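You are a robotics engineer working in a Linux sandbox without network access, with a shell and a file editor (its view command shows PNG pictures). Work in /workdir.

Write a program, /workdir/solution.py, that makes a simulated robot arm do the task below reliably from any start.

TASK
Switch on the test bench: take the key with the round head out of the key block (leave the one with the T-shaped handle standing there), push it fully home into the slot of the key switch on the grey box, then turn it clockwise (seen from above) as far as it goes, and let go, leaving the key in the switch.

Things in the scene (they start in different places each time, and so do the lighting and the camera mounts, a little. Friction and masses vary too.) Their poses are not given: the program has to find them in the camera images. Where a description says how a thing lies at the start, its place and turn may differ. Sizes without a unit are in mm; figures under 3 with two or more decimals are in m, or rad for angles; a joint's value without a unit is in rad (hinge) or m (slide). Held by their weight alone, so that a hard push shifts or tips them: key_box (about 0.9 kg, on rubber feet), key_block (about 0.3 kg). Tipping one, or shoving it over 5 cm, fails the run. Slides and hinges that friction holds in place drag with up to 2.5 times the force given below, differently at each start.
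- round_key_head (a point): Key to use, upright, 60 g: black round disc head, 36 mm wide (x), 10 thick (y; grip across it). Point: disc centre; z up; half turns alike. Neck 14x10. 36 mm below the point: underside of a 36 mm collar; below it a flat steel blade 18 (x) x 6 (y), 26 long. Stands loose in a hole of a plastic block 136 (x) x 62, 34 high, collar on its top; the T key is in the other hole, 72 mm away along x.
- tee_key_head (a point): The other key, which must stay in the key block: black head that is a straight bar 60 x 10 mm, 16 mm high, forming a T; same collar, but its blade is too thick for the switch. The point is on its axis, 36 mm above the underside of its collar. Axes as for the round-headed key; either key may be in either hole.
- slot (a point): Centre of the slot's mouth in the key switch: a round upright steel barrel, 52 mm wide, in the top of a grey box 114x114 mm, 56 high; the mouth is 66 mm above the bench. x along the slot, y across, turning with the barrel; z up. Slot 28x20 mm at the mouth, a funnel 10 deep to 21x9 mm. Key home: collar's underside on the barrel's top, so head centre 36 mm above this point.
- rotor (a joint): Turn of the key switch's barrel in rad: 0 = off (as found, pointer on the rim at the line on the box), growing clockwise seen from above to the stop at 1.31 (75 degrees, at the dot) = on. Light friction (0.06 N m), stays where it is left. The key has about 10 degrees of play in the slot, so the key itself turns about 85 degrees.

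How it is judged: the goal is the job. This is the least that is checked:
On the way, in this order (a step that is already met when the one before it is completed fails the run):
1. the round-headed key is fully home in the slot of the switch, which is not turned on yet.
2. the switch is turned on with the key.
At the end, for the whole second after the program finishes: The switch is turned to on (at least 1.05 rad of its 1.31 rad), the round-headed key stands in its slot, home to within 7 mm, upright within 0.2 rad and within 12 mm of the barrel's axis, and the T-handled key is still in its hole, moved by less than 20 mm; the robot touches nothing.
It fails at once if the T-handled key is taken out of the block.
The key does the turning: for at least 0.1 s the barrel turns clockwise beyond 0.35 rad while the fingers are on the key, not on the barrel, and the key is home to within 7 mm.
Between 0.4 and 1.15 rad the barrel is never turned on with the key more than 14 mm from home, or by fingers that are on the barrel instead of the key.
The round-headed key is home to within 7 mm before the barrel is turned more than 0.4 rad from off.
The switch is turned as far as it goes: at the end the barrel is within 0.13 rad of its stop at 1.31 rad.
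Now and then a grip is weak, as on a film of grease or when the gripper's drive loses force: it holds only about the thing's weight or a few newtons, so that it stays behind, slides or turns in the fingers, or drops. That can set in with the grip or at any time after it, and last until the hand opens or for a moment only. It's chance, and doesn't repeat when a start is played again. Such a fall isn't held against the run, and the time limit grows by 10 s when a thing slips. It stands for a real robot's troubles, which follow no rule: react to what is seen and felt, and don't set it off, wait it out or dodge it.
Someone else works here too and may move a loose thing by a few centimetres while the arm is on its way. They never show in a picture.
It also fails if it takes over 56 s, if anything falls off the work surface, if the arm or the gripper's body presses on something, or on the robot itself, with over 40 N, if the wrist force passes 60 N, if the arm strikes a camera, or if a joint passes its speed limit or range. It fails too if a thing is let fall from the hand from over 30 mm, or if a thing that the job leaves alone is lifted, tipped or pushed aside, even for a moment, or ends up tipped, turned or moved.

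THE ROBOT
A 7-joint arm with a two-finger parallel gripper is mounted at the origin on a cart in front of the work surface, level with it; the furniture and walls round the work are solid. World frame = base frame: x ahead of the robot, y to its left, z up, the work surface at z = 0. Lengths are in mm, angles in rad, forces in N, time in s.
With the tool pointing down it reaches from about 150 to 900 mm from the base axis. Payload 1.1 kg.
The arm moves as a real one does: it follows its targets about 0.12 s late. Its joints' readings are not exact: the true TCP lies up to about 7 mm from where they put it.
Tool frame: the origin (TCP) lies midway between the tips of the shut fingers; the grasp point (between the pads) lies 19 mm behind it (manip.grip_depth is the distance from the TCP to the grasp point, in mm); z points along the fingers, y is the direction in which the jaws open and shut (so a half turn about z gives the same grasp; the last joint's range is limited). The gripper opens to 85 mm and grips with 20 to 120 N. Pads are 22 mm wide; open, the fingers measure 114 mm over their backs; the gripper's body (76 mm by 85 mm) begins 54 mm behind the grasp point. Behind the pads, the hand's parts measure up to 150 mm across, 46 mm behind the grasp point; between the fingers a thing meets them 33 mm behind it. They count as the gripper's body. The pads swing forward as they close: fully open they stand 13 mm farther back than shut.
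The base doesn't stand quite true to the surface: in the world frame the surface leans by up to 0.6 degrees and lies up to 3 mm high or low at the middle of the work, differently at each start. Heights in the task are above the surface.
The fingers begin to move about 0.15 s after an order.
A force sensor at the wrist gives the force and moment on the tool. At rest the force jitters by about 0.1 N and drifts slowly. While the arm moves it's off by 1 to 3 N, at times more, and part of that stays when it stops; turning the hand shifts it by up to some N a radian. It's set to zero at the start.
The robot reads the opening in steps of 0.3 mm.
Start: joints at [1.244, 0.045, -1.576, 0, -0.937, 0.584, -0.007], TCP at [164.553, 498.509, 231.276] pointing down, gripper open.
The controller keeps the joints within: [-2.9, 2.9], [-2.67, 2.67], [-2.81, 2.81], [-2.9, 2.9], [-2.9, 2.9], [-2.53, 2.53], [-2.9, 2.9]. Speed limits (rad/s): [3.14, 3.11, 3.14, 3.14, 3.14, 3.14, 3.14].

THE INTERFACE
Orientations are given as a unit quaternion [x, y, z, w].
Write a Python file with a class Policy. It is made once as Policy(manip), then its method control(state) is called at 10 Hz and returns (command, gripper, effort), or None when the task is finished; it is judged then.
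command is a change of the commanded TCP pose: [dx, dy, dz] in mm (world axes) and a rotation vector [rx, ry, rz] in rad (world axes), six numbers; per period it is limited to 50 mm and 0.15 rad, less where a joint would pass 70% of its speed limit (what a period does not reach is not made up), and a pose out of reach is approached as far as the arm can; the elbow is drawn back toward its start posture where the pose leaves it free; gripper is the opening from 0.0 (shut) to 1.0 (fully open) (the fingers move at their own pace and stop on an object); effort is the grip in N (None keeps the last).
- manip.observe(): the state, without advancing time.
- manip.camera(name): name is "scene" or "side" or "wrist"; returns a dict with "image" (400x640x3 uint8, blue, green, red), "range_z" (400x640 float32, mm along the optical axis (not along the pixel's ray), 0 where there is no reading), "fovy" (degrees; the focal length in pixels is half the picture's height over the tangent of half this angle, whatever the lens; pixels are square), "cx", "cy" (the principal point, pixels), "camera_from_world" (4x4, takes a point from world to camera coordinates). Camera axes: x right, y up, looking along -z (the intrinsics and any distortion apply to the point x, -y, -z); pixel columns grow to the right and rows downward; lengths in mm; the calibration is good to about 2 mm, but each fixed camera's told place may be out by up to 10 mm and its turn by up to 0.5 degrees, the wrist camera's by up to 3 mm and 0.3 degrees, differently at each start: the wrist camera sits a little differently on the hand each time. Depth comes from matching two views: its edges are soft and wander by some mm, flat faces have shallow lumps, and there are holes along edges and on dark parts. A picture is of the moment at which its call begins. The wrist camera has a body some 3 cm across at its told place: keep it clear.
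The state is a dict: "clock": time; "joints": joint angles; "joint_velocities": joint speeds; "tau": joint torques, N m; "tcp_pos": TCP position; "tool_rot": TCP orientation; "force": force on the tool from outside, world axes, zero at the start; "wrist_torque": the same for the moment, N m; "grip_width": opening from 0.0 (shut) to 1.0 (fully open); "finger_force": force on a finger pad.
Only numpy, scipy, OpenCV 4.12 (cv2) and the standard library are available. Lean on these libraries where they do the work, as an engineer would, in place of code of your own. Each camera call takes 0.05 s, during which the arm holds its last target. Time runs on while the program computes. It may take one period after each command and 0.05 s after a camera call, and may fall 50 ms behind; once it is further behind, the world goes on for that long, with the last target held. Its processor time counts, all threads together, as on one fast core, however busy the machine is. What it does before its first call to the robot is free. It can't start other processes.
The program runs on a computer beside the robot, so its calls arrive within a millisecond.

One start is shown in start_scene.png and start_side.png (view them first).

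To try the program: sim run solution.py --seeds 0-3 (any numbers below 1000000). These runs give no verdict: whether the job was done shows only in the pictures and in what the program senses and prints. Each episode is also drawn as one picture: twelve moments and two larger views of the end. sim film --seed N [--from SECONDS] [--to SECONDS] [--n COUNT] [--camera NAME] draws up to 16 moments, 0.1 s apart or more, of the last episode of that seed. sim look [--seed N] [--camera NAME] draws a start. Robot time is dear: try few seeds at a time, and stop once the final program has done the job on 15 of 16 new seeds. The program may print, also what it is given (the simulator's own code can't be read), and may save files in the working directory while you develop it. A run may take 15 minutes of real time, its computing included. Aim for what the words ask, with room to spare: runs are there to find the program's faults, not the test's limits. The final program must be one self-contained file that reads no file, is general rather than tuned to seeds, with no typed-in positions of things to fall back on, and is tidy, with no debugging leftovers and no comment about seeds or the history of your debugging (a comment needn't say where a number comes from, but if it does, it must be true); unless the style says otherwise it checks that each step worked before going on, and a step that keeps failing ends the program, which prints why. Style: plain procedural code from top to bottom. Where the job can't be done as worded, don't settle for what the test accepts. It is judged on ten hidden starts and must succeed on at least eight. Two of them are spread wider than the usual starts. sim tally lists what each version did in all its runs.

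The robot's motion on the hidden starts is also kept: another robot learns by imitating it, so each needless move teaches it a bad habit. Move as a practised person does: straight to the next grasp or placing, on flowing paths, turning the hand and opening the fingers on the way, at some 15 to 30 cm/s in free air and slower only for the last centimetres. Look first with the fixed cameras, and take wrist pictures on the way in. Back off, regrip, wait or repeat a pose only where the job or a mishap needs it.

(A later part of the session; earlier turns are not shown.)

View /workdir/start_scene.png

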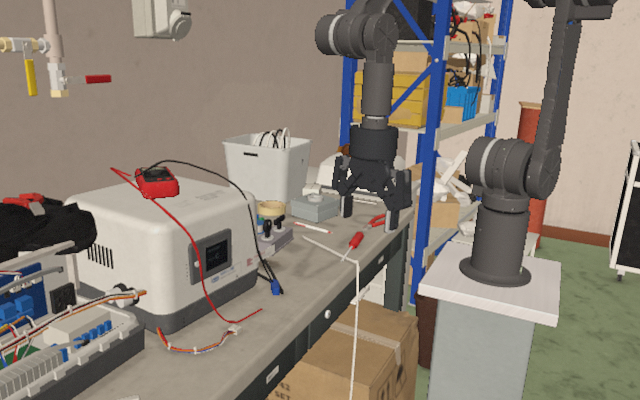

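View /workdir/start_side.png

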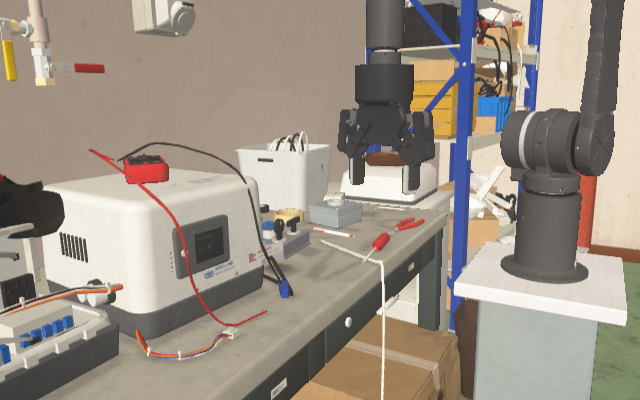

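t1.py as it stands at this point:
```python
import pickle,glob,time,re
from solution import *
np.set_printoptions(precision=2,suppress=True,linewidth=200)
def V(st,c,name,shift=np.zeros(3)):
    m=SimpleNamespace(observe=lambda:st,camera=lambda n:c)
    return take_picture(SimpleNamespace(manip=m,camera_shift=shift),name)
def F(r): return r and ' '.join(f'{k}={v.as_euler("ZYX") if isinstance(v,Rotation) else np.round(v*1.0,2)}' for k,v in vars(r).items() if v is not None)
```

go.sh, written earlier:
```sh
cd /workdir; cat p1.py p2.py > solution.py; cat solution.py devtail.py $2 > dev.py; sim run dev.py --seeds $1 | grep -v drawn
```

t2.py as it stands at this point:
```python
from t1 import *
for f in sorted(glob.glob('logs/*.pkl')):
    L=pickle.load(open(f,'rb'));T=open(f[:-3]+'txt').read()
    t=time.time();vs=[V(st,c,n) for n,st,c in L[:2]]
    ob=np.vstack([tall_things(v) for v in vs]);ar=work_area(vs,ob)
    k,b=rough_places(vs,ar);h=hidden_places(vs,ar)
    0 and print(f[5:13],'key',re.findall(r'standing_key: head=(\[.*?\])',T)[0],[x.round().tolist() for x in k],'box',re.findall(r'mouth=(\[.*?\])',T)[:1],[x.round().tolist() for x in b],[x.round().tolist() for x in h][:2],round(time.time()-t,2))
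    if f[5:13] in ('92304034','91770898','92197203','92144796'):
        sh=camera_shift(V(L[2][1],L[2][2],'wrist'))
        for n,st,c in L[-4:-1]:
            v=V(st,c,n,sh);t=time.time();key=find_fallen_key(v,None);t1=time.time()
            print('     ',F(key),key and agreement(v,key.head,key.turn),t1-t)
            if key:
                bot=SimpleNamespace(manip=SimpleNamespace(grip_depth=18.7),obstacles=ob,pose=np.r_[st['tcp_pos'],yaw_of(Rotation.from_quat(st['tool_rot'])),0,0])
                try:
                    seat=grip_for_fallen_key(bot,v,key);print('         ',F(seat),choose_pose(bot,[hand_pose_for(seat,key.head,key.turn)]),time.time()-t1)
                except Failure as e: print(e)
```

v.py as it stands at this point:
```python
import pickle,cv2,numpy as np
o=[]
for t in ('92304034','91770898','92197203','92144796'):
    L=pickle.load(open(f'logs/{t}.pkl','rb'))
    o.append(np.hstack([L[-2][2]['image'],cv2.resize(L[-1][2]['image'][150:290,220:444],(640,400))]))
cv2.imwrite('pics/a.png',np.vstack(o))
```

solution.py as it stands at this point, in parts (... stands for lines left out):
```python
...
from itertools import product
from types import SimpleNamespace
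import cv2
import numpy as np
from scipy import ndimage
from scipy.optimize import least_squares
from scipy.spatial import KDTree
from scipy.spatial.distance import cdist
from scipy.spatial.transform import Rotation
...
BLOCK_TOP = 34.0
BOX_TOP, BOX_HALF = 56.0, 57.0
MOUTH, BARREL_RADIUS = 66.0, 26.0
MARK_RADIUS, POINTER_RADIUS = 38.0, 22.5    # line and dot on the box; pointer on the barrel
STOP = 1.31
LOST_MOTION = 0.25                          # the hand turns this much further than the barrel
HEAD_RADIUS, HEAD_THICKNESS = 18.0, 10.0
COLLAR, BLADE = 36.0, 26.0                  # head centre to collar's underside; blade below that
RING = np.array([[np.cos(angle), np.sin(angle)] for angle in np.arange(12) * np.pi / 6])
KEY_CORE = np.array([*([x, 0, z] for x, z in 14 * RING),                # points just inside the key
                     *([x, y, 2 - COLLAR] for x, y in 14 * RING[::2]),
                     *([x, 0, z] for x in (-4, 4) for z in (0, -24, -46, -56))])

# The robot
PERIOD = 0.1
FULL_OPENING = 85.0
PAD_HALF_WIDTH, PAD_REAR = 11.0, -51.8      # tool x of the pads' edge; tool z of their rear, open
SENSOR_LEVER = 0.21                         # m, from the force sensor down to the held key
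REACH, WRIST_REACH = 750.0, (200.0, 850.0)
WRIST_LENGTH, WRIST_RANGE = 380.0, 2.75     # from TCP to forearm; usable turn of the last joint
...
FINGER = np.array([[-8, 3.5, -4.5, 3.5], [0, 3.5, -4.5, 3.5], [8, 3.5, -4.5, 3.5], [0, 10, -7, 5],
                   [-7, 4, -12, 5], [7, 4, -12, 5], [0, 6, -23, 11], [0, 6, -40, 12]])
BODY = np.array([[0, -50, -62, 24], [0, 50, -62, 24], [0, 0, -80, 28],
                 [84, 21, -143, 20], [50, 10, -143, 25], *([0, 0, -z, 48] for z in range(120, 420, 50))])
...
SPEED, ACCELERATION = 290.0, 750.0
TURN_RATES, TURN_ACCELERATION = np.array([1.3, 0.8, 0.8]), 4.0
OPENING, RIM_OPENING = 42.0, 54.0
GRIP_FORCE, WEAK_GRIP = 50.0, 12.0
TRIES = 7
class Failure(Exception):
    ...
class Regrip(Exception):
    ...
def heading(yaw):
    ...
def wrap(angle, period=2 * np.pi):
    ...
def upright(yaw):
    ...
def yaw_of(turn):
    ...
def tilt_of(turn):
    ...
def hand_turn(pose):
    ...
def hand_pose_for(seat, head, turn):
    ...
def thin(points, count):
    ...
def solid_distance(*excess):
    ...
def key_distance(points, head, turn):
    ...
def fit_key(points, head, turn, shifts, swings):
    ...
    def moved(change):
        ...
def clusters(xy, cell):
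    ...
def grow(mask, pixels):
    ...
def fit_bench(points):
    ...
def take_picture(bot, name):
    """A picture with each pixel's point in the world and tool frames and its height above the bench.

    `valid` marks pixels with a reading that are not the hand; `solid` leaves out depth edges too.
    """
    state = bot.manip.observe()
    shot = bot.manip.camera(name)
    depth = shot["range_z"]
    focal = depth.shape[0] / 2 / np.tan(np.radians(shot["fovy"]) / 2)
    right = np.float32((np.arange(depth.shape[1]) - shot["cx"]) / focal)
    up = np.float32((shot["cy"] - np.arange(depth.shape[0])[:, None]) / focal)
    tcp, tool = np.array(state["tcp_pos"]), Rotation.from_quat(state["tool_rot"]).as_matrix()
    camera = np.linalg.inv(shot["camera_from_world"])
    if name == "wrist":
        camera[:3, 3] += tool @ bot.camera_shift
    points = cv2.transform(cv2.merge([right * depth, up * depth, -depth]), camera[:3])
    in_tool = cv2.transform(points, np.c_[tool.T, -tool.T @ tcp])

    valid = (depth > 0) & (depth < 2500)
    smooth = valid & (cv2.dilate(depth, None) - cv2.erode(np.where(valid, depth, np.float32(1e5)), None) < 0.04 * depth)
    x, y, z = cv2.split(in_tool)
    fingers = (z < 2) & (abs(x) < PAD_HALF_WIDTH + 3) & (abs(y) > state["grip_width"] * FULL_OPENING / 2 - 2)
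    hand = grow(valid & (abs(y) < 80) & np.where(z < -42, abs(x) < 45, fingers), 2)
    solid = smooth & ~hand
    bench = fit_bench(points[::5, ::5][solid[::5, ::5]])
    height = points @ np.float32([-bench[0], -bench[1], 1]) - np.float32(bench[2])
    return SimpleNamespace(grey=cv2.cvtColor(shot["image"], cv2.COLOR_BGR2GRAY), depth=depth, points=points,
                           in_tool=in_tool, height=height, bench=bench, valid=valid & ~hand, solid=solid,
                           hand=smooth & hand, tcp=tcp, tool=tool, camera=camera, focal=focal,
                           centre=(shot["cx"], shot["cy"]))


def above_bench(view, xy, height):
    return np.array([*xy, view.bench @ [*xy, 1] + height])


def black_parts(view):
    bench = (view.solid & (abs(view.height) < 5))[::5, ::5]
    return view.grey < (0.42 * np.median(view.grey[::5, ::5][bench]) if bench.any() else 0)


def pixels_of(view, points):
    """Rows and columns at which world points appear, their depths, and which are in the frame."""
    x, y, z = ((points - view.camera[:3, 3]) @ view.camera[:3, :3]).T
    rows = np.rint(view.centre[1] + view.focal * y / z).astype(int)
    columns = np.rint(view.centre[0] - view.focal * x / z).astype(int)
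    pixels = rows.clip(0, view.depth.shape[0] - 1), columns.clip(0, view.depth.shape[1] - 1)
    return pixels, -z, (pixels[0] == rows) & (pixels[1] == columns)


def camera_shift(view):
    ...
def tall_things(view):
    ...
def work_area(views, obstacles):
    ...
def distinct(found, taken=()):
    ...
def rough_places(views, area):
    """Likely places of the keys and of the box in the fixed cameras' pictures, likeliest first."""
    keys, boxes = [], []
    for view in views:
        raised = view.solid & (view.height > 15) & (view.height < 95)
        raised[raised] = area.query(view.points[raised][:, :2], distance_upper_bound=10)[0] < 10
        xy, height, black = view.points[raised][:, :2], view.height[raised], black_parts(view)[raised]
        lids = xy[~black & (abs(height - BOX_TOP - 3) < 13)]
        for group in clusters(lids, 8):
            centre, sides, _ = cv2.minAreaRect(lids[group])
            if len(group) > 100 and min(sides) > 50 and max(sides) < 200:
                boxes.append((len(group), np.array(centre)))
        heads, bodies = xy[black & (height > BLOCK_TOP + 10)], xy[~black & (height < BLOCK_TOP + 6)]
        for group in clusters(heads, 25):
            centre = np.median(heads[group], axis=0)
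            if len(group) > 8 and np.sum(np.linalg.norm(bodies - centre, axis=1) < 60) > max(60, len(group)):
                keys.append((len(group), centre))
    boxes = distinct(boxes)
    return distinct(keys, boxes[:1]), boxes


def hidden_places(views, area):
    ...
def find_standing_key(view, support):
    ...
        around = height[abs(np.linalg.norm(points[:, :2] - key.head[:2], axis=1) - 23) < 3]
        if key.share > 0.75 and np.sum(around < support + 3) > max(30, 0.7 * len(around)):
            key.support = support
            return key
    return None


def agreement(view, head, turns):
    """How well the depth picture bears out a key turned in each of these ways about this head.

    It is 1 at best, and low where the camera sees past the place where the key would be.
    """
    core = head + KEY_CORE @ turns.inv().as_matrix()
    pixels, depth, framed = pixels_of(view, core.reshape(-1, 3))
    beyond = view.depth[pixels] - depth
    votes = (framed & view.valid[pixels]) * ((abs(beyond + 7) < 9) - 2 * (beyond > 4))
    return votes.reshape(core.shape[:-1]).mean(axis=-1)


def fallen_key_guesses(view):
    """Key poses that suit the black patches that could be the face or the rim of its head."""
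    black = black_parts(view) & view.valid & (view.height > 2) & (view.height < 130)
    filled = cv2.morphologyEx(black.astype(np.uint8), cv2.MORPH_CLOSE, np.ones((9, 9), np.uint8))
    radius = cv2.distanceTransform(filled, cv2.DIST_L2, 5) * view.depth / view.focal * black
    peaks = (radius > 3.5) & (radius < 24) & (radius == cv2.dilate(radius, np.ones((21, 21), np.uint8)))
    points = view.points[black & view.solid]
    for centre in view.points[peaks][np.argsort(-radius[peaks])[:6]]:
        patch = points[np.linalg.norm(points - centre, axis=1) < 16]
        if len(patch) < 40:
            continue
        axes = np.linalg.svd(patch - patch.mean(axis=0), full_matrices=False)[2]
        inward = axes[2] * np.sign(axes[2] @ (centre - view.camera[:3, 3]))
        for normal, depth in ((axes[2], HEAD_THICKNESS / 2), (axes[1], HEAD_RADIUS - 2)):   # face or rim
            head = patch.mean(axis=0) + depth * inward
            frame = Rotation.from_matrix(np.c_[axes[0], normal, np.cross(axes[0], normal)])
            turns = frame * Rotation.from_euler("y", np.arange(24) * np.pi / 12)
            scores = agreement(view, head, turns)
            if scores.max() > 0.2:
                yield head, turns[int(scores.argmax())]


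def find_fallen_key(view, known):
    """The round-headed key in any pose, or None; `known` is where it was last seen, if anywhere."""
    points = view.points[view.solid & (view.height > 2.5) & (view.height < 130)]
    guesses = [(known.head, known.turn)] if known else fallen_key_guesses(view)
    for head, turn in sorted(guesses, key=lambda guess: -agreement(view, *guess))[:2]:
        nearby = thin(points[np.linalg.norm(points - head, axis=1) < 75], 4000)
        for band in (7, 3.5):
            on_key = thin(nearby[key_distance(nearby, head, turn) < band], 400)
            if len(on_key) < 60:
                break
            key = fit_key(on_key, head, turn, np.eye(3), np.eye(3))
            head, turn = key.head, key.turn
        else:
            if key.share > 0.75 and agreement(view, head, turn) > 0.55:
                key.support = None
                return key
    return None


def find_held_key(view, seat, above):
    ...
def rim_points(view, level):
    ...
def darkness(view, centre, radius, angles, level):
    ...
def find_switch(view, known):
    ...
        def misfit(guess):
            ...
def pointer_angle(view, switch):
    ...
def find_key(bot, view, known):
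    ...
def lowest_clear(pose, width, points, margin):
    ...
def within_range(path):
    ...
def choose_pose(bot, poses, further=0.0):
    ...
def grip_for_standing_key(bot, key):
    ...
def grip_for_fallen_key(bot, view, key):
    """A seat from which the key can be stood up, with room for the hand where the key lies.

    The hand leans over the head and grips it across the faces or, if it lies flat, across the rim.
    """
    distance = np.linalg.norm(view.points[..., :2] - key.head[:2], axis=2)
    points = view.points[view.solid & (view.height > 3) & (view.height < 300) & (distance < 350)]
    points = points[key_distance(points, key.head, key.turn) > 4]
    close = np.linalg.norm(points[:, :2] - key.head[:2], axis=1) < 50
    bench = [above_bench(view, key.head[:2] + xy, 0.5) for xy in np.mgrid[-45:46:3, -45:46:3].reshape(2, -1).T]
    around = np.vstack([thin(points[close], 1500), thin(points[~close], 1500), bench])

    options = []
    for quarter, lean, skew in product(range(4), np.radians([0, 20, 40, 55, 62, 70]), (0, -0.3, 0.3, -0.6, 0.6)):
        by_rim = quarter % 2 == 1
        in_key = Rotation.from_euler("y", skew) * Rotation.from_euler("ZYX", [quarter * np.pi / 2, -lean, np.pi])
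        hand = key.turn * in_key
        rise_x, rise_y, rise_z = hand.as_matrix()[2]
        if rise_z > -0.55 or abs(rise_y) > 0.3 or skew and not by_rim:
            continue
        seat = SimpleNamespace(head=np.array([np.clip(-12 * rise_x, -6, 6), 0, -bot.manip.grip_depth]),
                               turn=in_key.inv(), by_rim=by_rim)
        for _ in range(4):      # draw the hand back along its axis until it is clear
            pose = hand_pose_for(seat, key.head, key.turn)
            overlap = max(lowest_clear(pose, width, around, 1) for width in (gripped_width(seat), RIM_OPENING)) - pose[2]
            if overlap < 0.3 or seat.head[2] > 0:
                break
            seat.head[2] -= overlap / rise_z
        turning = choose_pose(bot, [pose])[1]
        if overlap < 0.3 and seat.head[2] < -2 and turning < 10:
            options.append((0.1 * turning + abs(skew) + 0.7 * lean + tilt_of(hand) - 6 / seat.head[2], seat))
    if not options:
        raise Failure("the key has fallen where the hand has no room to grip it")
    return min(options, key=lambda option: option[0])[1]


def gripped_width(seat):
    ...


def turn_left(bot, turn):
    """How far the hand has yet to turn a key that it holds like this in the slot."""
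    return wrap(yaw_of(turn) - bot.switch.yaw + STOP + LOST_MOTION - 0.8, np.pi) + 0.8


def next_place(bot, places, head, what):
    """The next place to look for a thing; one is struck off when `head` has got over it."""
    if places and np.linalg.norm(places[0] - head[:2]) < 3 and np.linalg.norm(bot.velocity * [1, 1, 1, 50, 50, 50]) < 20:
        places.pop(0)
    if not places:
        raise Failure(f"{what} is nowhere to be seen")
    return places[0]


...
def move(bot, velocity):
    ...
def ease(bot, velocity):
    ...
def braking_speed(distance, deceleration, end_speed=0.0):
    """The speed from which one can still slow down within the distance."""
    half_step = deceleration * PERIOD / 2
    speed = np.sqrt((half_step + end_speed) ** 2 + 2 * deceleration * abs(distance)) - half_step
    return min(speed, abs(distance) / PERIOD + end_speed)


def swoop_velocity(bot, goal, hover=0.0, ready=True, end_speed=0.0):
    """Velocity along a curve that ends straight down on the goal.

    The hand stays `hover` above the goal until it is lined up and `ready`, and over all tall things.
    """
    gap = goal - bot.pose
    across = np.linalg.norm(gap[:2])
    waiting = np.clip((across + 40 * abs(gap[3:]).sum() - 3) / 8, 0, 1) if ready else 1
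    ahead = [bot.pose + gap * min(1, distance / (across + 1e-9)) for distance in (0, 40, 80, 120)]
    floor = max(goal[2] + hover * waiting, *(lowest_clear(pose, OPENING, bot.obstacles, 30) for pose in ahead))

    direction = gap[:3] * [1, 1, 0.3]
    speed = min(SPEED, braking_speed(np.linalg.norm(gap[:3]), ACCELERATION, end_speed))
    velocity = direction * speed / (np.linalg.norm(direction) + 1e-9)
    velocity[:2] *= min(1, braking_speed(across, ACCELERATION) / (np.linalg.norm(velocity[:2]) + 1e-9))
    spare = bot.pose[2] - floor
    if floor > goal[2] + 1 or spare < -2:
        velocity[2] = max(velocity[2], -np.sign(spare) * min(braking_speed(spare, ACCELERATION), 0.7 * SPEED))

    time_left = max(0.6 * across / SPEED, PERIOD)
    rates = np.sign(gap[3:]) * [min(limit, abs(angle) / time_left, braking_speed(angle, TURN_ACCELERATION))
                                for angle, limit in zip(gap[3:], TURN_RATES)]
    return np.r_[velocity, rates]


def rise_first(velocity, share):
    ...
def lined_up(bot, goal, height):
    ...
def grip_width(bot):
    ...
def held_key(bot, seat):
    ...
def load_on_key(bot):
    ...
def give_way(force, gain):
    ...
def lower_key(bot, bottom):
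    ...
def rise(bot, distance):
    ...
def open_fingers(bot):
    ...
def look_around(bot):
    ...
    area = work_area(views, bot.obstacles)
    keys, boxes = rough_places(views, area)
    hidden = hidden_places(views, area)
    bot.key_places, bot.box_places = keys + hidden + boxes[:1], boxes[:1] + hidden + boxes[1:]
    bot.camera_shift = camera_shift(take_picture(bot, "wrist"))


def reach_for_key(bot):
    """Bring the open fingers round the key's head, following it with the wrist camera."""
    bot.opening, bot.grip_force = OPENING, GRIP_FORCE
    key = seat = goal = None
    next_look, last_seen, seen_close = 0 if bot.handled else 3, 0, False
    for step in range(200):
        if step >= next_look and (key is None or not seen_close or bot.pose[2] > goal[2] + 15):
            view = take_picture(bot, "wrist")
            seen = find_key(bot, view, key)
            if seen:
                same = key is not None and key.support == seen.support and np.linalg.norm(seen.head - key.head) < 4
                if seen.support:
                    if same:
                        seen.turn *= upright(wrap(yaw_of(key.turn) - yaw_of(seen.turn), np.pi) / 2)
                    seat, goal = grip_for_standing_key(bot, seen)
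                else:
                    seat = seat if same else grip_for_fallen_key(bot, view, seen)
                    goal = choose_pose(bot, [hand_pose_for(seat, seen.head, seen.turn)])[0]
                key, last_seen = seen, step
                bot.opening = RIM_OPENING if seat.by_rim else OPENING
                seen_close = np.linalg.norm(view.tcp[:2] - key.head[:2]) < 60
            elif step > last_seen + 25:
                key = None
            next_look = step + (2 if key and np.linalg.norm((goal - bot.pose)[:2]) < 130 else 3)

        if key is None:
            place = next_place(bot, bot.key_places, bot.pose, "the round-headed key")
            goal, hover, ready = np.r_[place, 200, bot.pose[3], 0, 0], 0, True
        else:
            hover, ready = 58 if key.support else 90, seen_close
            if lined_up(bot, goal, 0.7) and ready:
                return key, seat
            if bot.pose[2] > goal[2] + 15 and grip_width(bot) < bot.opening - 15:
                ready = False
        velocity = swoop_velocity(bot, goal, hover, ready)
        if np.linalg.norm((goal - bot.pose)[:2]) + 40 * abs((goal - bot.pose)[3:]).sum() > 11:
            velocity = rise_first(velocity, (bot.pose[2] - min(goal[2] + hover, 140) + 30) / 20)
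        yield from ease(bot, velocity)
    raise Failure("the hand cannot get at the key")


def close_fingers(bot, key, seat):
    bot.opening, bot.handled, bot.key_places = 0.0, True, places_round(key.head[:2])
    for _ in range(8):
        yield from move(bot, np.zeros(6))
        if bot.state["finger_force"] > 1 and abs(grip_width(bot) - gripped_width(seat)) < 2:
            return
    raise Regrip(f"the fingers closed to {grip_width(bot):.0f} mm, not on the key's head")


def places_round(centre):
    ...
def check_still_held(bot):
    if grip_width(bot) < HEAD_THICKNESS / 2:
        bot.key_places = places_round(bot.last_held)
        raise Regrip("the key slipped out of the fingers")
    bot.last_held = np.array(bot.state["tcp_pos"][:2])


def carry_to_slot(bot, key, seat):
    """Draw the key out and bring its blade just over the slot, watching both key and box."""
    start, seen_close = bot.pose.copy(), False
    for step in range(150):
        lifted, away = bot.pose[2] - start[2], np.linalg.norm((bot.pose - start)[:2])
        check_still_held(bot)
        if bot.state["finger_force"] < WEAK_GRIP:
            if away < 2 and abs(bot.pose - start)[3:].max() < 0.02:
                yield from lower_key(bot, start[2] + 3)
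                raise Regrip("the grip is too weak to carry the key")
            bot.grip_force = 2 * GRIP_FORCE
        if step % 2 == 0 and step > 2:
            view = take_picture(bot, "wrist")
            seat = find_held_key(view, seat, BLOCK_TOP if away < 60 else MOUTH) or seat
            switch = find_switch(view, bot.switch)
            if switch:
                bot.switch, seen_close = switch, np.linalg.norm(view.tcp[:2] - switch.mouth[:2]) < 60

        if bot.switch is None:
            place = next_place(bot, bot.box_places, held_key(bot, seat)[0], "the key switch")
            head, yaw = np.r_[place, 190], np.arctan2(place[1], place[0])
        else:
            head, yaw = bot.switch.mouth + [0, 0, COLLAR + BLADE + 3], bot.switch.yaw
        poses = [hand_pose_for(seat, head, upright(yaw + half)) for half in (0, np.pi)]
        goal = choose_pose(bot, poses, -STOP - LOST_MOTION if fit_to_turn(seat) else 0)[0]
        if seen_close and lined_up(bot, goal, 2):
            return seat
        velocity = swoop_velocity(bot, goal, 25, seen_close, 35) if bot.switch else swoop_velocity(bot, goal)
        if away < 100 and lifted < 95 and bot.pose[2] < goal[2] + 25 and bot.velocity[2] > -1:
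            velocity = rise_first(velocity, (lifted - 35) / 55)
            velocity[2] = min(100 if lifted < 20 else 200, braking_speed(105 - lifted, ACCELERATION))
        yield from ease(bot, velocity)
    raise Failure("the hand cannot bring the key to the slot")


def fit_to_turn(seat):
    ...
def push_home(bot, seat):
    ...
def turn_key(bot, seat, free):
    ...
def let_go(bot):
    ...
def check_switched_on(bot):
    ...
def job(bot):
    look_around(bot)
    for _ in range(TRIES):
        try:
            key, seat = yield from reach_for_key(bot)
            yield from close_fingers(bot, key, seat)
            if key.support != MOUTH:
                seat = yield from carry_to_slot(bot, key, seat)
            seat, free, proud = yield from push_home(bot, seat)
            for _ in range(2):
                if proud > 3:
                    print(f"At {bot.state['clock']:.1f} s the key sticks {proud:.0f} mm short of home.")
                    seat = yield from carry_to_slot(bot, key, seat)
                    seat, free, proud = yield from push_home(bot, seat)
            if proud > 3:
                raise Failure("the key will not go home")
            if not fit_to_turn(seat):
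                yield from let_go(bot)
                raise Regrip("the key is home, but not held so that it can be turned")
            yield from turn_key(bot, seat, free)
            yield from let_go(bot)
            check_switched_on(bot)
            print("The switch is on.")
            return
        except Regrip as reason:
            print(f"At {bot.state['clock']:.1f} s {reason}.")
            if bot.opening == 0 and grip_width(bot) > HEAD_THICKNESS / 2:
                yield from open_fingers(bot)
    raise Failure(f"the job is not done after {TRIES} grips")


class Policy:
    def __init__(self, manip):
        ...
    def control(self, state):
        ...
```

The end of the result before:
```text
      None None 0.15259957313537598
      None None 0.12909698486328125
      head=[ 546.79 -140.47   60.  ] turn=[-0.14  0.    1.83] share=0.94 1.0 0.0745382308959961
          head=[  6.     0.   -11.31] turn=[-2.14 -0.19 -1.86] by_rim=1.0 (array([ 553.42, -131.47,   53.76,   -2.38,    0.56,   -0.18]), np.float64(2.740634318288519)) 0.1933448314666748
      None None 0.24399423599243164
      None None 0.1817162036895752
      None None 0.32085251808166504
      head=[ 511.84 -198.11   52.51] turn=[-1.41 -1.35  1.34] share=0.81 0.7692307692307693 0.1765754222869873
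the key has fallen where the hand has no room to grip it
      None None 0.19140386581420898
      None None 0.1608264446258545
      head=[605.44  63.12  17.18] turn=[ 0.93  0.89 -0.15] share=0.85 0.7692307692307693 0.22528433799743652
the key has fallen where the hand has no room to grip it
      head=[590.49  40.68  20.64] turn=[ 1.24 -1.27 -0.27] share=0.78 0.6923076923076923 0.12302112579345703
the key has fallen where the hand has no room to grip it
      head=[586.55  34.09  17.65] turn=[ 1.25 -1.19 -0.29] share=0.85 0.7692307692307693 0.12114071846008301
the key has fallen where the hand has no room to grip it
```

```bash
cd /workdir; python3 - <<'E'
s=open('solution.py').read()
def rep(a,b):
    global s
    assert s.count(a)==1,a
    s=s.replace(a,b)
def between(a,b,new):
    global s
    i=s.index(a);j=s.index(b,i);s=s[:i]+new+s[j:]
between('def agreement(','def fallen_key_guesses','''def agreement(view, head, turns, tolerance):
    """How well the picture bears out a key turned in each of these ways about this head.

    Each ray through the key's core counts for it if it ends on the key's surface and is black only
    on the head, and against it if it passes through. The best result is 1.
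    """
    matrices = turns.as_matrix()
    core = head + KEY_CORE @ np.swapaxes(matrices, -1, -2)
    pixels, depth, framed = pixels_of(view, core)
    in_key = (view.points[pixels] - head) @ matrices
    on_key = abs(key_distance(in_key.reshape(-1, 3), 0, upright(0)).reshape(depth.shape)) < tolerance
    coloured = view.black[pixels] == (in_key[..., 2] > 5 - COLLAR)
    through = view.depth[pixels] > depth + 2 + tolerance
    return np.mean((framed & view.valid[pixels]) * (1.0 * (on_key & coloured) - through), axis=-1)


''')
rep("x, y, z = ((points - view.camera[:3, 3]) @ view.camera[:3, :3]).T","x, y, z = np.moveaxis((points - view.camera[:3, 3]) @ view.camera[:3, :3], -1, 0)")
rep("agreement(view, head, turns)\n            if scores.max() > 0.2:\n                yield head,","agreement(view, head, turns, 4)\n            if scores.max() > 0.3:\n                yield scores.max(), head,")
rep("guesses = [(known.head, known.turn)] if known","guesses = [(1, known.head, known.turn)] if known")
rep("for head, turn in sorted(guesses, key=lambda guess: -agreement(view, *guess))[:2]:","for _, head, turn in sorted(guesses, key=lambda guess: -guess[0])[:3]:")
rep("agreement(view, head, turn) > 0.55","agreement(view, head, turn, 2) > 0.6")
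between("def black_parts(","def pixels_of","")
rep("black_parts(view)[raised]","view.black[raised]");rep("black_parts(view) &","view.black &")
rep('''    return SimpleNamespace(grey=cv2.cvtColor(shot["image"], cv2.COLOR_BGR2GRAY), depth=depth, points=points,
''','''    grey = cv2.cvtColor(shot["image"], cv2.COLOR_BGR2GRAY)
    bench_grey = grey[::5, ::5][(solid & (abs(height) < 5))[::5, ::5]]
    black = grey < (0.42 * np.median(bench_grey) if len(bench_grey) else 0)
    return SimpleNamespace(grey=grey, black=black, depth=depth, points=points,
''')
rep('"""Key poses that suit','"""Scored key poses that suit')
open('solution.py','w').write(s)
E
sed -i 's/key.head,key.turn),t1-t)/key.head,key.turn,2),t1-t,[(round(g[0],2),g[1].round()) for g in fallen_key_guesses(v)])/' t2.py;  OMP_NUM_THREADS=1 python3 t2.py | sed 's/np.float64//g;s/array//g;s/, dtype=float32//g'
```

```text
      head=[524.47 -72.21  73.24] turn=[ 1.   -0.08  0.12] share=1.0 0.6538461538461539 0.13778162002563477 [((0.38), ([714., -55.,  -1.])), ((0.35), ([ 563., -166.,    5.])), ((0.5), ([523., -75.,  74.])), ((0.54), ([524., -71.,  74.]))]
          head=[ -0.97   0.   -18.7 ] turn=[ 0.    0.   -3.14] by_rim=0.0 (([523.99, -68.96,  54.81,   1.  ,  -0.08,   0.12]), (0.15652405917487522)) 0.2225329875946045
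      None None 0.18403887748718262 [((0.54), ([ 535., -129.,   72.])), ((0.38), ([ 539., -130.,   62.])), ((0.31), ([ 679., -249.,    2.])), ((0.38), ([ 565., -164.,    5.]))]
      head=[ 546.79 -140.47   60.  ] turn=[-0.14  0.    1.83] share=0.94 0.6538461538461539 0.09070420265197754 [((0.5), ([ 542., -140.,   60.])), ((0.5), ([ 543., -138.,   49.])), ((0.31), ([ 556., -144.,   59.])), ((0.42), ([ 555., -141.,   48.])), ((0.35), ([ 655., -262.,    3.]))]
          head=[  6.     0.   -11.31] turn=[-2.14 -0.19 -1.86] by_rim=1.0 (([ 553.42, -131.47,   53.76,   -2.38,    0.56,   -0.18]), (2.740634318288519)) 0.23698019981384277
      None None 0.29703593254089355 [((0.54), ([719., -34.,   6.])), ((0.42), ([727., -31.,  -1.])), ((0.35), ([ 726., -160.,    8.])), ((0.42), ([725., -48.,   5.])), ((0.38), ([733., -45.,  -1.])), ((0.35), ([718., -14.,   9.])), ((0.58), ([384.,   5.,  14.])), ((0.31), ([374.,   3.,  11.])), ((0.5), ([374.,  42.,  14.]))]
      None None 0.34979724884033203 [((0.42), ([717., -32.,   5.])), ((0.46), ([724., -29.,  -4.])), ((0.46), ([725., -49.,   5.])), ((0.35), ([732., -46.,  -3.])), ((0.38), ([ 726., -162.,   10.])), ((0.31), ([ 737., -163.,   10.])), ((0.35), ([715., -17.,   6.])), ((0.35), ([724., -18.,  -1.])), ((0.42), ([374.,  44.,  15.]))]
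      head=[525.35 -90.2    8.02] turn=[ 0.49 -0.01  1.83] share=0.98 0.9230769230769231 0.20931315422058105 [((0.77), ([526., -86.,   9.])), ((0.81), ([525., -84.,  -2.])), ((0.46), ([ 593., -322.,   11.])), ((0.31), ([ 723., -174.,   11.])), ((0.38), ([372.,  51.,  14.]))]
          head=[ 6.    0.   -8.08] turn=[-1.57  0.   -1.92] by_rim=1.0 (([520.92, -81.77,   4.78,  -1.08,   0.6 ,   0.01]), (1.9850980594979002)) 0.23852849006652832
      None None 0.26946377754211426 [((0.65), ([371., -10.,   8.])), ((0.5), ([ 578., -196.,   12.])), ((0.54), ([373.,  23.,  16.])), ((0.46), ([ 512., -197.,   47.])), ((0.46), ([ 511., -208.,   46.])), ((0.5), ([ 510., -196.,   46.])), ((0.38), ([ 508., -207.,   45.]))]
      None None 0.21205520629882812 [((0.35), ([379., -13.,  16.])), ((0.46), ([370., -14.,  10.])), ((0.31), ([377., -15.,  15.])), ((0.42), ([370.,  -8.,  12.])), ((0.62), ([ 577., -196.,   12.])), ((0.46), ([ 509., -194.,   44.])), ((0.38), ([ 509., -205.,   45.]))]
      None None 0.1719980239868164 [((0.38), ([551.,  50.,  20.])), ((0.42), ([548.,  60.,  20.])), ((0.65), ([ 577., -195.,   12.])), ((0.35), ([ 421., -247.,   14.])), ((0.58), ([ 418., -248.,    4.])), ((0.35), ([370.,  40.,  17.])), ((0.38), ([371.,  -8.,  12.])), ((0.35), ([362.,  57.,  16.]))]
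      head=[586.37  -8.9   74.41] turn=[2.72 0.04 0.62] share=0.96 0.6538461538461539 0.08471322059631348 [((0.62), ([593., -11.,  75.])), ((0.54), ([588.,  83.,  65.])), ((0.5), ([546.,  34.,  15.])), ((0.62), ([ 619., -129.,   10.])), ((0.42), ([658.,  -7.,  -0.])), ((0.42), ([661.,  -9., -11.])), ((0.62), ([606.,  64.,  13.]))]
          head=[  3.15   0.   -18.7 ] turn=[-1.57  0.   -2.79] by_rim=1.0 (([583.78, -16.46,  57.22,   1.13,   0.27,  -0.05]), (1.3376519861617486)) 0.17819428443908691
      None None 0.22233033180236816 [((0.58), ([660.,  64.,  10.])), ((0.38), ([658.,  63.,  -1.])), ((0.42), ([587.,  81.,  63.])), ((0.65), ([591.,  41.,  16.])), ((0.65), ([596.,  49.,  15.])), ((0.65), ([615.,  80.,  15.])), ((0.62), ([574.,  14.,  15.]))]
      None None 0.16546201705932617 [((0.54), ([664.,  67.,  10.])), ((0.46), ([662.,  66.,  -1.])), ((0.42), ([585.,  78.,  65.])), ((0.58), ([ 621., -127.,   10.])), ((0.58), ([619.,  86.,  15.])), ((0.65), ([587.,  34.,  15.])), ((0.42), ([660.,  -4.,   1.])), ((0.46), ([661.,  -3., -10.]))]
```

```bash
cd /workdir; python3 - <<'E'
s=open('solution.py').read()
def rep(a,b):
    global s
    assert s.count(a)==1,a
    s=s.replace(a,b)
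rep('''grey = cv2.cvtColor(shot["image"], cv2.COLOR_BGR2GRAY)''','''blue, green, red = cv2.split(shot["image"])
    grey = cv2.blur(cv2.max(cv2.max(blue, green), red), (2, 2), anchor=(0, 0)) if 0 else cv2.max(cv2.max(blue, green), red)'''.replace("cv2.blur(cv2.max(cv2.max(blue, green), red), (2, 2), anchor=(0, 0)) if 0 else ",""))
rep("0.42 * np.median","0.5 * np.median")
rep("for x, y in 14 * RING[::2]),","for x, y in 14 * RING),")
rep("for z in (0, -24, -46, -56))])\n","for z in (0, -24, -44, -50, -56))])\nHEAD_HALO = np.array([[x, 0, z] for x, z in 28 * RING if z > -20])      # points just outside its head\n")
rep('''through. The best result is 1.''','''through. Black round the head counts against it too.
    The best result is 1.''')
rep('''    return np.mean((framed & view.valid[pixels]) * (1.0 * (on_key & coloured) - through), axis=-1)
''','''    score = np.mean((framed & view.valid[pixels]) * (1.0 * (on_key & coloured) - through), axis=-1)
    halo = pixels_of(view, head + HEAD_HALO @ np.swapaxes(matrices, -1, -2))[0]
    return score - 0.6 * np.mean(view.black[halo] & view.solid[halo], axis=-1)
''')
rep("turn, 2) > 0.6","turn, 2) > 0.55")
open('solution.py','w').write(s)
E
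sed -i 's/^    0 and print(f\[5:13\]/    print(f[5:13]/' t2.py;OMP_NUM_THREADS=1 python3 t2.py | sed 's/np.float64//g;s/array//g;s/, dtype=float32//g'
cat > v.py <<'E'
from t1 import *
o=[]
for t in ('92304034','91770898','92197203','92144796'):
    L=pickle.load(open(f'logs/{t}.pkl','rb'));v=V(L[-2][1],L[-2][2],'wrist')
    o.append(np.where(v.black[...,None],np.uint8([255,0,255]),L[-2][2]['image']))
cv2.imwrite('pics/a.png',np.vstack([np.hstack(o[:2]),np.hstack(o[2:])]))
E
python3 v.py
```

View /workdir/pics/a.png

```text
86721570 key [410.51 227.38  71.21] [[406.0, 214.0]] box ['[ 466.29 -258.14   65.49]'] [[458.0, -260.0]] [[640.0, 197.0], [481.0, -308.0]] 0.14
86750018 key [605.69 174.16  65.71] [] box ['[ 529.26 -204.54   63.47]'] [[521.0, -204.0]] [[646.0, 176.0], [538.0, -277.0]] 0.13
88501451 key [510.13 214.91  66.61] [[514.0, 206.0]] box ['[645.17 -76.61  60.18]'] [[652.0, -81.0]] [[630.0, 193.0], [664.0, -116.0]] 0.11
88550499 key [502.42  57.69  67.81] [[514.0, 80.0]] box ['[ 571.65 -164.     64.39]'] [[562.0, -154.0]] [[642.0, 202.0], [589.0, -210.0]] 0.11
88562481 key [466.77 195.49  65.06] [[463.0, 183.0]] box ['[ 508.8  -238.1    60.43]'] [[519.0, -253.0]] [[644.0, 200.0], [554.0, -335.0]] 0.1
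89072403 key [578.12 120.59  67.99] [[584.0, 118.0]] box ['[ 482.75 -176.37   61.79]'] [[469.0, -148.0]] [[648.0, 200.0], [513.0, -221.0]] 0.1
89339829 key [559.49  60.43  70.52] [[554.0, 47.0]] box ['[ 435.61 -233.07   68.14]'] [[430.0, -235.0]] [[470.0, -343.0], [645.0, 199.0]] 0.1
89513496 key [514.02  96.71  68.78] [[510.0, 53.0]] box ['[ 475.24 -173.67   65.31]'] [[470.0, -178.0]] [[640.0, 191.0], [514.0, -278.0]] 0.1
90073422 key [579.22  79.76  65.43] [[581.0, 75.0]] box ['[ 498.06 -331.37   63.83]'] [[498.0, -318.0]] [[643.0, 208.0], [512.0, -374.0]] 0.1
90213514 key [502.35 -20.5   68.64] [[507.0, -6.0]] box ['[ 487.7  -331.1    63.42]'] [[485.0, -325.0]] [[643.0, 199.0], [516.0, -379.0]] 0.1
90302129 key [481.86  48.88  64.17] [[500.0, 59.0]] box ['[ 423.68 -301.54   61.13]'] [[426.0, -265.0]] [[468.0, -393.0], [645.0, 206.0]] 0.11
90579137 key [488.41 211.35  71.33] [[456.0, 270.0]] box ['[ 533.28 -157.66   64.96]'] [[528.0, -156.0]] [[641.0, 204.0], [554.0, -221.0]] 0.11
91753322 key [489.11 115.74  66.24] [[504.0, 127.0]] box ['[ 469.58 -125.79   64.34]'] [[472.0, -108.0]] [[644.0, 197.0], [504.0, -201.0]] 0.12
91770270 key [500.4  128.78  68.55] [[513.0, 168.0]] box ['[ 432.4  -131.23   64.95]'] [[445.0, -113.0]] [[641.0, 194.0], [472.0, -182.0]] 0.12
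91770898 key [626.35  97.87  66.4 ] [[622.0, 103.0]] box [] [[504.0, -147.0]] [[651.0, 171.0], [513.0, -204.0]] 0.12
      head=[527.25 -73.84  73.  ] turn=[-2.04  0.08 -0.12] share=0.98 0.7490196078431373 0.10069012641906738 [((0.69), ([526., -74.,  74.])), ((0.32), ([704., -53.,  -5.])), ((0.33), ([486., -84.,  37.])), ((0.35), ([ 563., -166.,    5.])), ((0.32), ([ 523., -109.,   39.]))]
          head=[ -0.99   0.   -18.7 ] turn=[ 3.14  0.   -3.14] by_rim=0.0 (([526.42, -70.62,  54.58,   1.1 ,  -0.08,   0.12]), (0.2223187063005322)) 0.25249791145324707
      None None 0.2767753601074219 [((0.43), ([ 535., -129.,   72.])), ((0.41), ([ 678., -251.,    2.])), ((0.35), ([ 564., -166.,    5.])), ((0.41), ([ 502., -155.,   44.])), ((0.35), ([ 499., -165.,   44.]))]
      None None 0.32926368713378906 [((0.58), ([ 551., -133.,   62.])), ((0.34), ([ 551., -130.,   51.])), ((0.4), ([ 564., -166.,    3.])), ((0.41), ([ 673., -322.,    1.])), ((0.32), ([ 658., -262.,    2.])), ((0.44), ([ 669., -324.,    1.])), ((0.56), ([ 495., -149.,   42.])), ((0.41), ([ 488., -158.,   41.]))]
92144796 key [477.2  162.08  71.29] [[459.0, 181.0]] box [] [[512.0, -289.0]] [[644.0, 198.0], [553.0, -397.0]] 0.11
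      None None 0.3617820739746094 [((0.35), ([ 738., -221.,   22.])), ((0.46), ([718., -34.,   5.])), ((0.53), ([726., -30.,  -1.])), ((0.32), ([ 727., -153.,   10.])), ((0.35), ([644.,  71.,   9.])), ((0.38), ([655.,  71.,   8.])), ((0.44), ([689., -22.,   2.])), ((0.41), ([682., -23.,  -6.])), ((0.35), ([698., -36.,   1.])), ((0.32), ([695., -38.,  -9.]))]
      head=[494.68 -35.63  88.84] turn=[ 1.1  -0.5   0.27] share=1.0 0.8450980392156863 0.22619867324829102 [((0.69), ([ 568., -262.,   27.])), ((0.3), ([ 568., -273.,   28.])), ((0.41), ([717., -32.,   4.])), ((0.37), ([723., -30.,  -4.])), ((0.47), ([ 727., -156.,   11.])), ((0.35), ([ 738., -156.,   11.])), ((0.59), ([495., -34.,  89.]))]
          head=[ -5.78   0.   -18.7 ] turn=[ 0.    0.   -3.14] by_rim=0.0 (([496.36, -21.09,  75.85,   1.1 ,  -0.5 ,   0.27]), (0.5788647550806131)) 0.2538018226623535
      head=[525.28 -90.23   8.02] turn=[ 0.49 -0.02  1.82] share=0.97 0.9411764705882353 0.11644554138183594 [((0.79), ([526., -86.,   9.])), ((0.49), ([525., -84.,  -2.])), ((0.5), ([ 509., -256.,   28.])), ((0.4), ([ 508., -267.,   29.])), ((0.71), ([ 567., -261.,   31.])), ((0.4), ([ 566., -272.,   32.])), ((0.32), ([ 599., -315.,   18.])), ((0.53), ([ 593., -322.,   11.]))]
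          head=[ 6.    0.   -7.93] turn=[-1.57  0.   -1.92] by_rim=1.0 (([520.91, -81.87,   4.85,  -1.07,   0.6 ,   0.02]), (1.9753798124406743)) 0.2224729061126709
92197203 key [559.03  81.24  71.41] [[559.0, 87.0]] box ['[ 514.31 -187.82   69.01]'] [[494.0, -182.0]] [[645.0, 194.0], [546.0, -311.0]] 0.1
      None None 0.219862699508667 [((0.52), ([ 577., -197.,   13.])), ((0.56), ([ 511., -196.,   46.])), ((0.38), ([ 510., -207.,   45.]))]
      None None 0.2873396873474121 [((0.45), ([ 578., -196.,   12.])), ((0.48), ([ 510., -194.,   43.])), ((0.47), ([ 509., -205.,   43.]))]
      None None 0.2957429885864258 [((0.48), ([ 577., -195.,   12.])), ((0.41), ([ 423., -248.,   14.])), ((0.48), ([ 420., -249.,    3.])), ((0.52), ([ 510., -192.,   42.])), ((0.46), ([ 509., -203.,   42.])), ((0.41), ([ 520., -224.,   54.])), ((0.41), ([ 520., -223.,   43.]))]
92304034 key [555.26  24.85  68.85] [[557.0, 27.0]] box ['[ 557.95 -112.17   65.79]'] [[541.0, -110.0]] [[640.0, 205.0], [592.0, -177.0]] 0.09
      None None 0.22879433631896973 [((0.43), ([592., -11.,  74.])), ((0.52), ([588.,  83.,  65.])), ((0.48), ([ 619., -129.,   10.])), ((0.56), ([546.,  34.,  14.])), ((0.36), ([605.,  63.,  14.])), ((0.48), ([617.,  81.,  14.]))]
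      None None 0.2770102024078369 [((0.56), ([660.,  64.,  10.])), ((0.32), ([587.,  81.,  63.])), ((0.39), ([592.,  43.,  15.])), ((0.39), ([618.,  84.,  15.])), ((0.42), ([575.,  15.,  14.])), ((0.51), ([567.,   3.,  16.]))]
      head=[661.13  73.93   9.58] turn=[2.63 0.01 1.81] share=0.98 0.8823529411764706 0.11679625511169434 [((0.56), ([664.,  67.,  10.])), ((0.49), ([662.,  66.,  -1.])), ((0.37), ([585.,  78.,  65.])), ((0.49), ([ 621., -127.,   10.])), ((0.32), ([619.,  86.,  15.])), ((0.43), ([589.,  37.,  14.])), ((0.37), ([593.,  44.,  15.]))]
the key has fallen where the hand has no room to grip it
```

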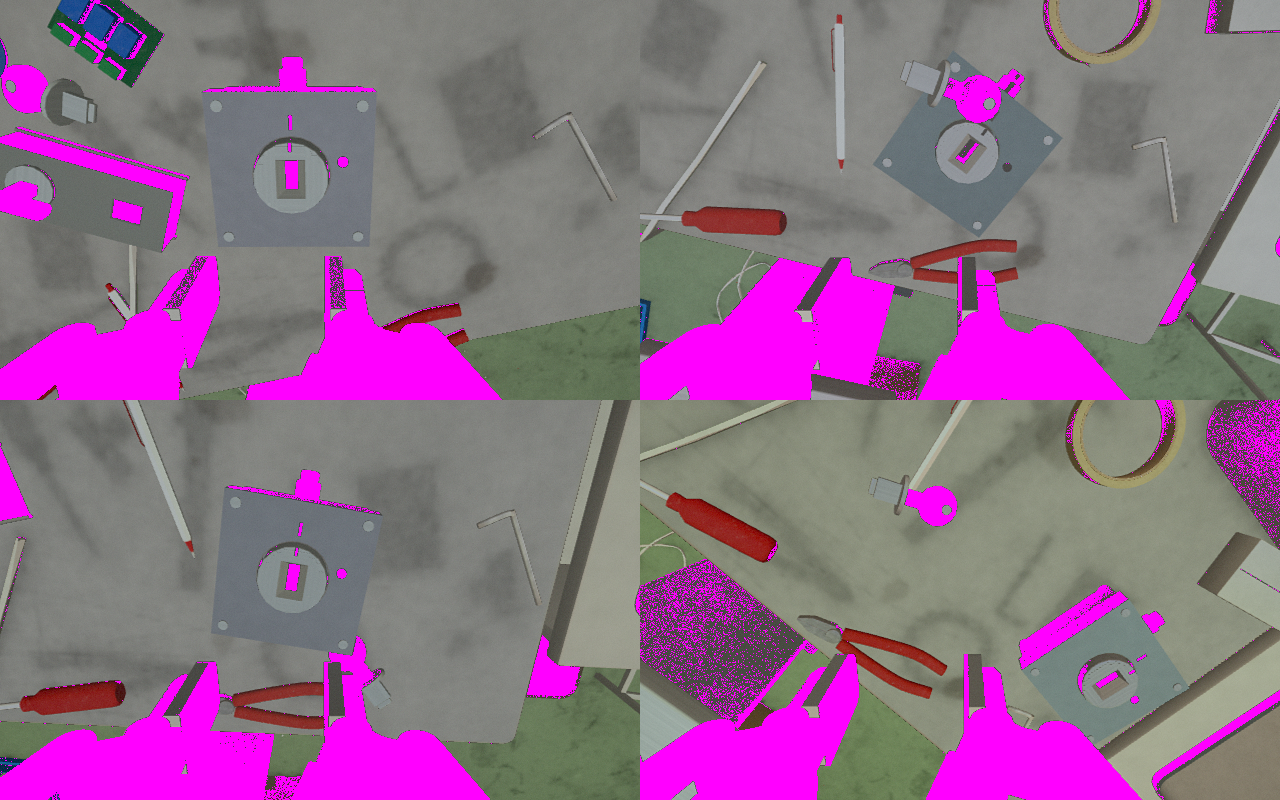

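```bash
cd /workdir; python3 - <<'E'
s=open('solution.py').read()
def rep(a,b):
    global s
    assert s.count(a)==1,a
    s=s.replace(a,b)
rep('''    points = view.points[view.solid & (view.height > 2.5) & (view.height < 130)]
    guesses =''','''    raised = view.solid & (view.height > 2.5) & (view.height < 130)
    points, black = view.points[raised], view.black[raised]
    guesses =''')
rep('''        nearby = thin(points[np.linalg.norm(points - head, axis=1) < 75], 4000)
        for band in (7, 3.5):
            on_key = thin(nearby[key_distance(nearby, head, turn) < band], 400)
''','''        near = thin(np.flatnonzero(np.linalg.norm(points - head, axis=1) < 75), 4000)
        for band in (7, 3.5):
            coloured = black[near] == ((points[near] - head) @ turn.apply([0, 0, 1]) > 10 - COLLAR)
            on_key = thin(points[near][coloured & (key_distance(points[near], head, turn) < band)], 400)
''')
rep('''    if not options:
        raise Failure("the key has fallen where the hand has no room to grip it")
    return min(options, key=lambda option: option[0])[1]''','''    return min(options, key=lambda option: option[0], default=(0, None))[1]''')
rep("with room for the hand where the key lies.","with room for the hand where it lies, or None.")
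i=s.index("def reach_for_key(");j=s.index("def close_fingers(")
s=s[:i]+'''def plan_grip(bot, view, known):
    """The key as this picture shows it, with the `seat` to grip it in and the hand's `goal`, or None."""
    key = find_key(bot, view, known)
    if key is None:
        return None
    unmoved = known and known.support == key.support and np.linalg.norm(key.head - known.head) < 4
    if key.support:
        if unmoved:
            key.turn *= upright(wrap(yaw_of(known.turn) - yaw_of(key.turn), np.pi) / 2)
        key.seat, key.goal = grip_for_standing_key(bot, key)
    else:
        key.seat = known.seat if unmoved else grip_for_fallen_key(bot, view, key)
        if key.seat is None:
            print(f"At {bot.state['clock']:.1f} s the key lies where the hand has no room.")
            return None
        key.goal = choose_pose(bot, [hand_pose_for(key.seat, key.head, key.turn)])[0]
    key.seen_close = np.linalg.norm(view.tcp[:2] - key.head[:2]) < 60
    return key


def reach_for_key(bot):
    """Bring the open fingers round the key's head, following it with the wrist camera."""
    bot.opening, bot.grip_force = OPENING, GRIP_FORCE
    key, misses, next_look = None, 0, 0 if bot.handled else 3
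    for step in range(200):
        if step >= next_look and not (key and key.seen_close and bot.pose[2] < key.goal[2] + 15):
            seen = plan_grip(bot, take_picture(bot, "wrist"), key)
            misses = 0 if seen else misses + 1
            key = seen or (key if key and misses < (8 if key.support else 4) else None)
            next_look = step + (2 if key and np.linalg.norm((key.goal - bot.pose)[:2]) < 130 else 3)

        if key is None:
            place = next_place(bot, bot.key_places, bot.pose, "no round-headed key that can be gripped is in sight")
            velocity = swoop_velocity(bot, np.r_[place, 200, bot.pose[3], 0, 0])
            clear_height = 130
        else:
            if key.seen_close and lined_up(bot, key.goal, 0.7):
                return key
            bot.opening = RIM_OPENING if key.seat.by_rim else OPENING
            hover = 58 if key.support else 95
            opened = grip_width(bot) > bot.opening - 12 or bot.pose[2] < key.goal[2] + 15
            velocity = swoop_velocity(bot, key.goal, hover, key.seen_close and opened)
            clear_height = key.goal[2] + hover - 10 if misalignment(bot, key.goal) > 11 else -np.inf
        yield from ease(bot, rise_first(velocity, 1 + (bot.pose[2] - clear_height) / 15))
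    raise Failure("the hand cannot get at the key")


'''+s[j:]
rep('def next_place(bot, places, head, what):','def next_place(bot, places, head, complaint):')
rep('raise Failure(f"{what} is nowhere to be seen")','raise Failure(complaint)')
rep('"the key switch")','"the key switch is nowhere in sight")')
rep("np.clip((across + 40 * abs(gap[3:]).sum() - 3) / 8, 0, 1)","np.clip((misalignment(bot, goal) - 3) / 8, 0, 1)")
rep('''def swoop_velocity(''','''def misalignment(bot, goal):
    """About how far the fingers are from standing straight over their place in the goal pose."""
    gap = goal - bot.pose
    return np.linalg.norm(gap[:2]) + 40 * abs(gap[3:]).sum()


def swoop_velocity(''')
rep('''            key, seat = yield from reach_for_key(bot)
            yield from close_fingers(bot, key, seat)
''','''            key = yield from reach_for_key(bot)
            yield from close_fingers(bot, key)
            seat = key.seat
''')
rep("def close_fingers(bot, key, seat):","def close_fingers(bot, key):");rep("gripped_width(seat)) < 2","gripped_width(key.seat)) < 2")
s=s.replace("carry_to_slot(bot, key, seat)","carry_to_slot(bot, seat)")
open('solution.py','w').write(s)
E
OMP_NUM_THREADS=1 python3 t2.py 2>&1| sed 's/np.float64//g;s/array//g;s/, dtype=float32//g' | grep -v ' key \[' | cut -c1-130; mkdir -p old; mv logs/* old/;  bash go.sh 14-17 hk_drop.py
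```

```text
      head=[523.89 -71.99  73.41] turn=[-2.09  0.08 -0.11] share=0.99 0.6607843137254902 0.12562131881713867 [((0.69), ([526., -74
          head=[ -1.    0.  -18.7] turn=[ 3.14  0.   -3.14] by_rim=0.0 (([523.32, -68.73,  54.98,   1.05,  -0.08,   0.11]), (0.180
      None None 0.2523834705352783 [((0.43), ([ 535., -129.,   72.])), ((0.41), ([ 678., -251.,    2.])), ((0.35), ([ 564., -166.,
      None None 0.2726023197174072 [((0.58), ([ 551., -133.,   62.])), ((0.34), ([ 551., -130.,   51.])), ((0.4), ([ 564., -166., 
      None None 0.5475571155548096 [((0.35), ([ 738., -221.,   22.])), ((0.46), ([718., -34.,   5.])), ((0.53), ([726., -30.,  -1.
      head=[495.54 -35.81  88.66] turn=[ 1.18 -0.52  0.25] share=1.0 0.6823529411764706 0.20679473876953125 [((0.69), ([ 568., -26
          head=[ -6.    0.  -18.7] turn=[ 0.    0.   -3.14] by_rim=0.0 (([496.71, -20.88,  75.95,   1.18,  -0.52,   0.25]), (0.578
      head=[525.39 -90.17   8.05] turn=[ 0.48 -0.01  1.82] share=0.98 0.9411764705882353 0.1603536605834961 [((0.79), ([526., -86.
          head=[ 6.    0.   -8.13] turn=[-1.57  0.   -1.92] by_rim=1.0 (([521.  , -81.68,   4.76,  -1.08,   0.6 ,   0.02]), (1.984
      None None 0.2775382995605469 [((0.52), ([ 577., -197.,   13.])), ((0.56), ([ 511., -196.,   46.])), ((0.38), ([ 510., -207.,
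      None None 0.3279399871826172 [((0.45), ([ 578., -196.,   12.])), ((0.48), ([ 510., -194.,   43.])), ((0.47), ([ 509., -205.,
      None None 0.3679373264312744 [((0.48), ([ 577., -195.,   12.])), ((0.41), ([ 423., -248.,   14.])), ((0.48), ([ 420., -249.,
      None None 0.2531564235687256 [((0.43), ([592., -11.,  74.])), ((0.52), ([588.,  83.,  65.])), ((0.48), ([ 619., -129.,   10.
      None None 0.3398900032043457 [((0.56), ([660.,  64.,  10.])), ((0.32), ([587.,  81.,  63.])), ((0.39), ([592.,  43.,  15.]))
      head=[661.05  73.99   9.5 ] turn=[2.65 0.01 1.82] share=0.98 0.8529411764705882 0.15212583541870117 [((0.56), ([664.,  67., 
Traceback (most recent call last):
  File "/workdir/t2.py", line 16, in <module>
    seat=grip_for_fallen_key(bot,v,key);print('         ',F(seat),choose_pose(bot,[hand_pose_for(seat,key.head,key.turn)]),time.ti
                                                                                   ~~~~~~~~~~~~~^^^^^^^^^^^^^^^^^^^^^^^^
  File "/workdir/solution.py", line 94, in hand_pose_for
    hand = turn * seat.turn.inv()
                  ^^^^^^^^^
AttributeError: 'NoneType' object has no attribute 'turn'
seed 14: ran (12.3 s)
  peaks (forces smoothed over 0.04 s; joint_speed as a share of its limit): {'wrist_N': 24.15, 'joint_speed': 0.33}
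  printed:
    forced drop at 5.15 [ 472.94 -116.1   145.62]
    At 5.9 s the key slipped out of the fingers.
    The switch is on.
    log 98694183
seed 15: stopped at 12.34 s: the program stopped with an error, or used up its computing time (12.34 s, 0.19 s of it while the program computed)
  peaks (forces smoothed over 0.04 s; joint_speed as a share of its limit): {'wrist_N': 2.95, 'joint_speed': 0.46}
  printed:
    Traceback (most recent call last):
      File "/workdir/dev.py", line 956, in control
        open(f'logs/{tag}.txt','w').write('\n'.join(_LOG)+'\n'); _pk.dump(_PICS,open(f'logs/{tag}.pkl','wb')); print('log',tag)
                                                                 ~~~~~~~~^^^^^^^^^^^^^^^^^^^^^^^^^^^^^^^^^^^^
    OSError: [Errno 27] File too large
    forced drop at 6.35 [ 503.29 -149.32  136.42]
    At 7.1 s the key slipped out of the fingers.
    At 11.1 s the key lies where the hand has no room.
    At 12.2 s the key lies where the hand has no room.
    Stopped: no round-headed key that can be gripped is in sight.
seed 16: stopped at 44.19 s: the program stopped with an error, or used up its computing time (44.19 s, 1.74 s of it while the program computed)
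  peaks (forces smoothed over 0.04 s; joint_speed as a share of its limit): {'wrist_N': 9.88, 'joint_speed': 0.52}; upsets: ['key_box was moved 20 mm at 3.3 s']
  printed:
    Traceback (most recent call last):
      File "/workdir/dev.py", line 956, in control
        open(f'logs/{tag}.txt','w').write('\n'.join(_LOG)+'\n'); _pk.dump(_PICS,open(f'logs/{tag}.pkl','wb')); print('log',tag)
                                                                 ~~~~~~~~^^^^^^^^^^^^^^^^^^^^^^^^^^^^^^^^^^^^
    OSError: [Errno 27] File too large
    forced drop at 4.75 [538.62 -21.45 175.12]
    At 5.4 s the key slipped out of the fingers.
    At 7.4 s the key lies where the hand has no room.
    At 10.3 s the fingers closed to 33 mm, not on the key's head.
    At 13.4 s the fingers closed to 33 mm, not on the key's head.
    At 18.6 s the key lies where the hand has no room.
    At 24.5 s the fingers closed to 33 mm, not on the key's head.
    At 38.8 s the fingers closed to 33 mm, not on the key's head.
    At 41.4 s the fingers closed to 33 mm, not on the key's head.
    At 44.0 s the fingers closed to 34 mm, not on the key's head.
    Stopped: the job is not done after 7 grips.
seed 17: stopped at 34.99 s: the program stopped with an error, or used up its computing time (34.99 s, 0.54 s of it while the program computed)
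  peaks (forces smoothed over 0.04 s; joint_speed as a share of its limit): {'wrist_N': 13.51, 'joint_speed': 0.63}
  printed:
    Traceback (most recent call last):
      File "/workdir/dev.py", line 956, in control
        open(f'logs/{tag}.txt','w').write('\n'.join(_LOG)+'\n'); _pk.dump(_PICS,open(f'logs/{tag}.pkl','wb')); print('log',tag)
                                                                 ~~~~~~~~^^^^^^^^^^^^^^^^^^^^^^^^^^^^^^^^^^^^
    OSError: [Errno 27] File too large
    forced drop at 4.1 [481.71 115.85 153.04]
    At 4.8 s the key slipped out of the fingers.
    At 5.2 s the key lies where the hand has no room.
    At 16.3 s the key sticks 24 mm short of home.
    Stopped: the hand cannot bring the key to the slot.
4 run
```

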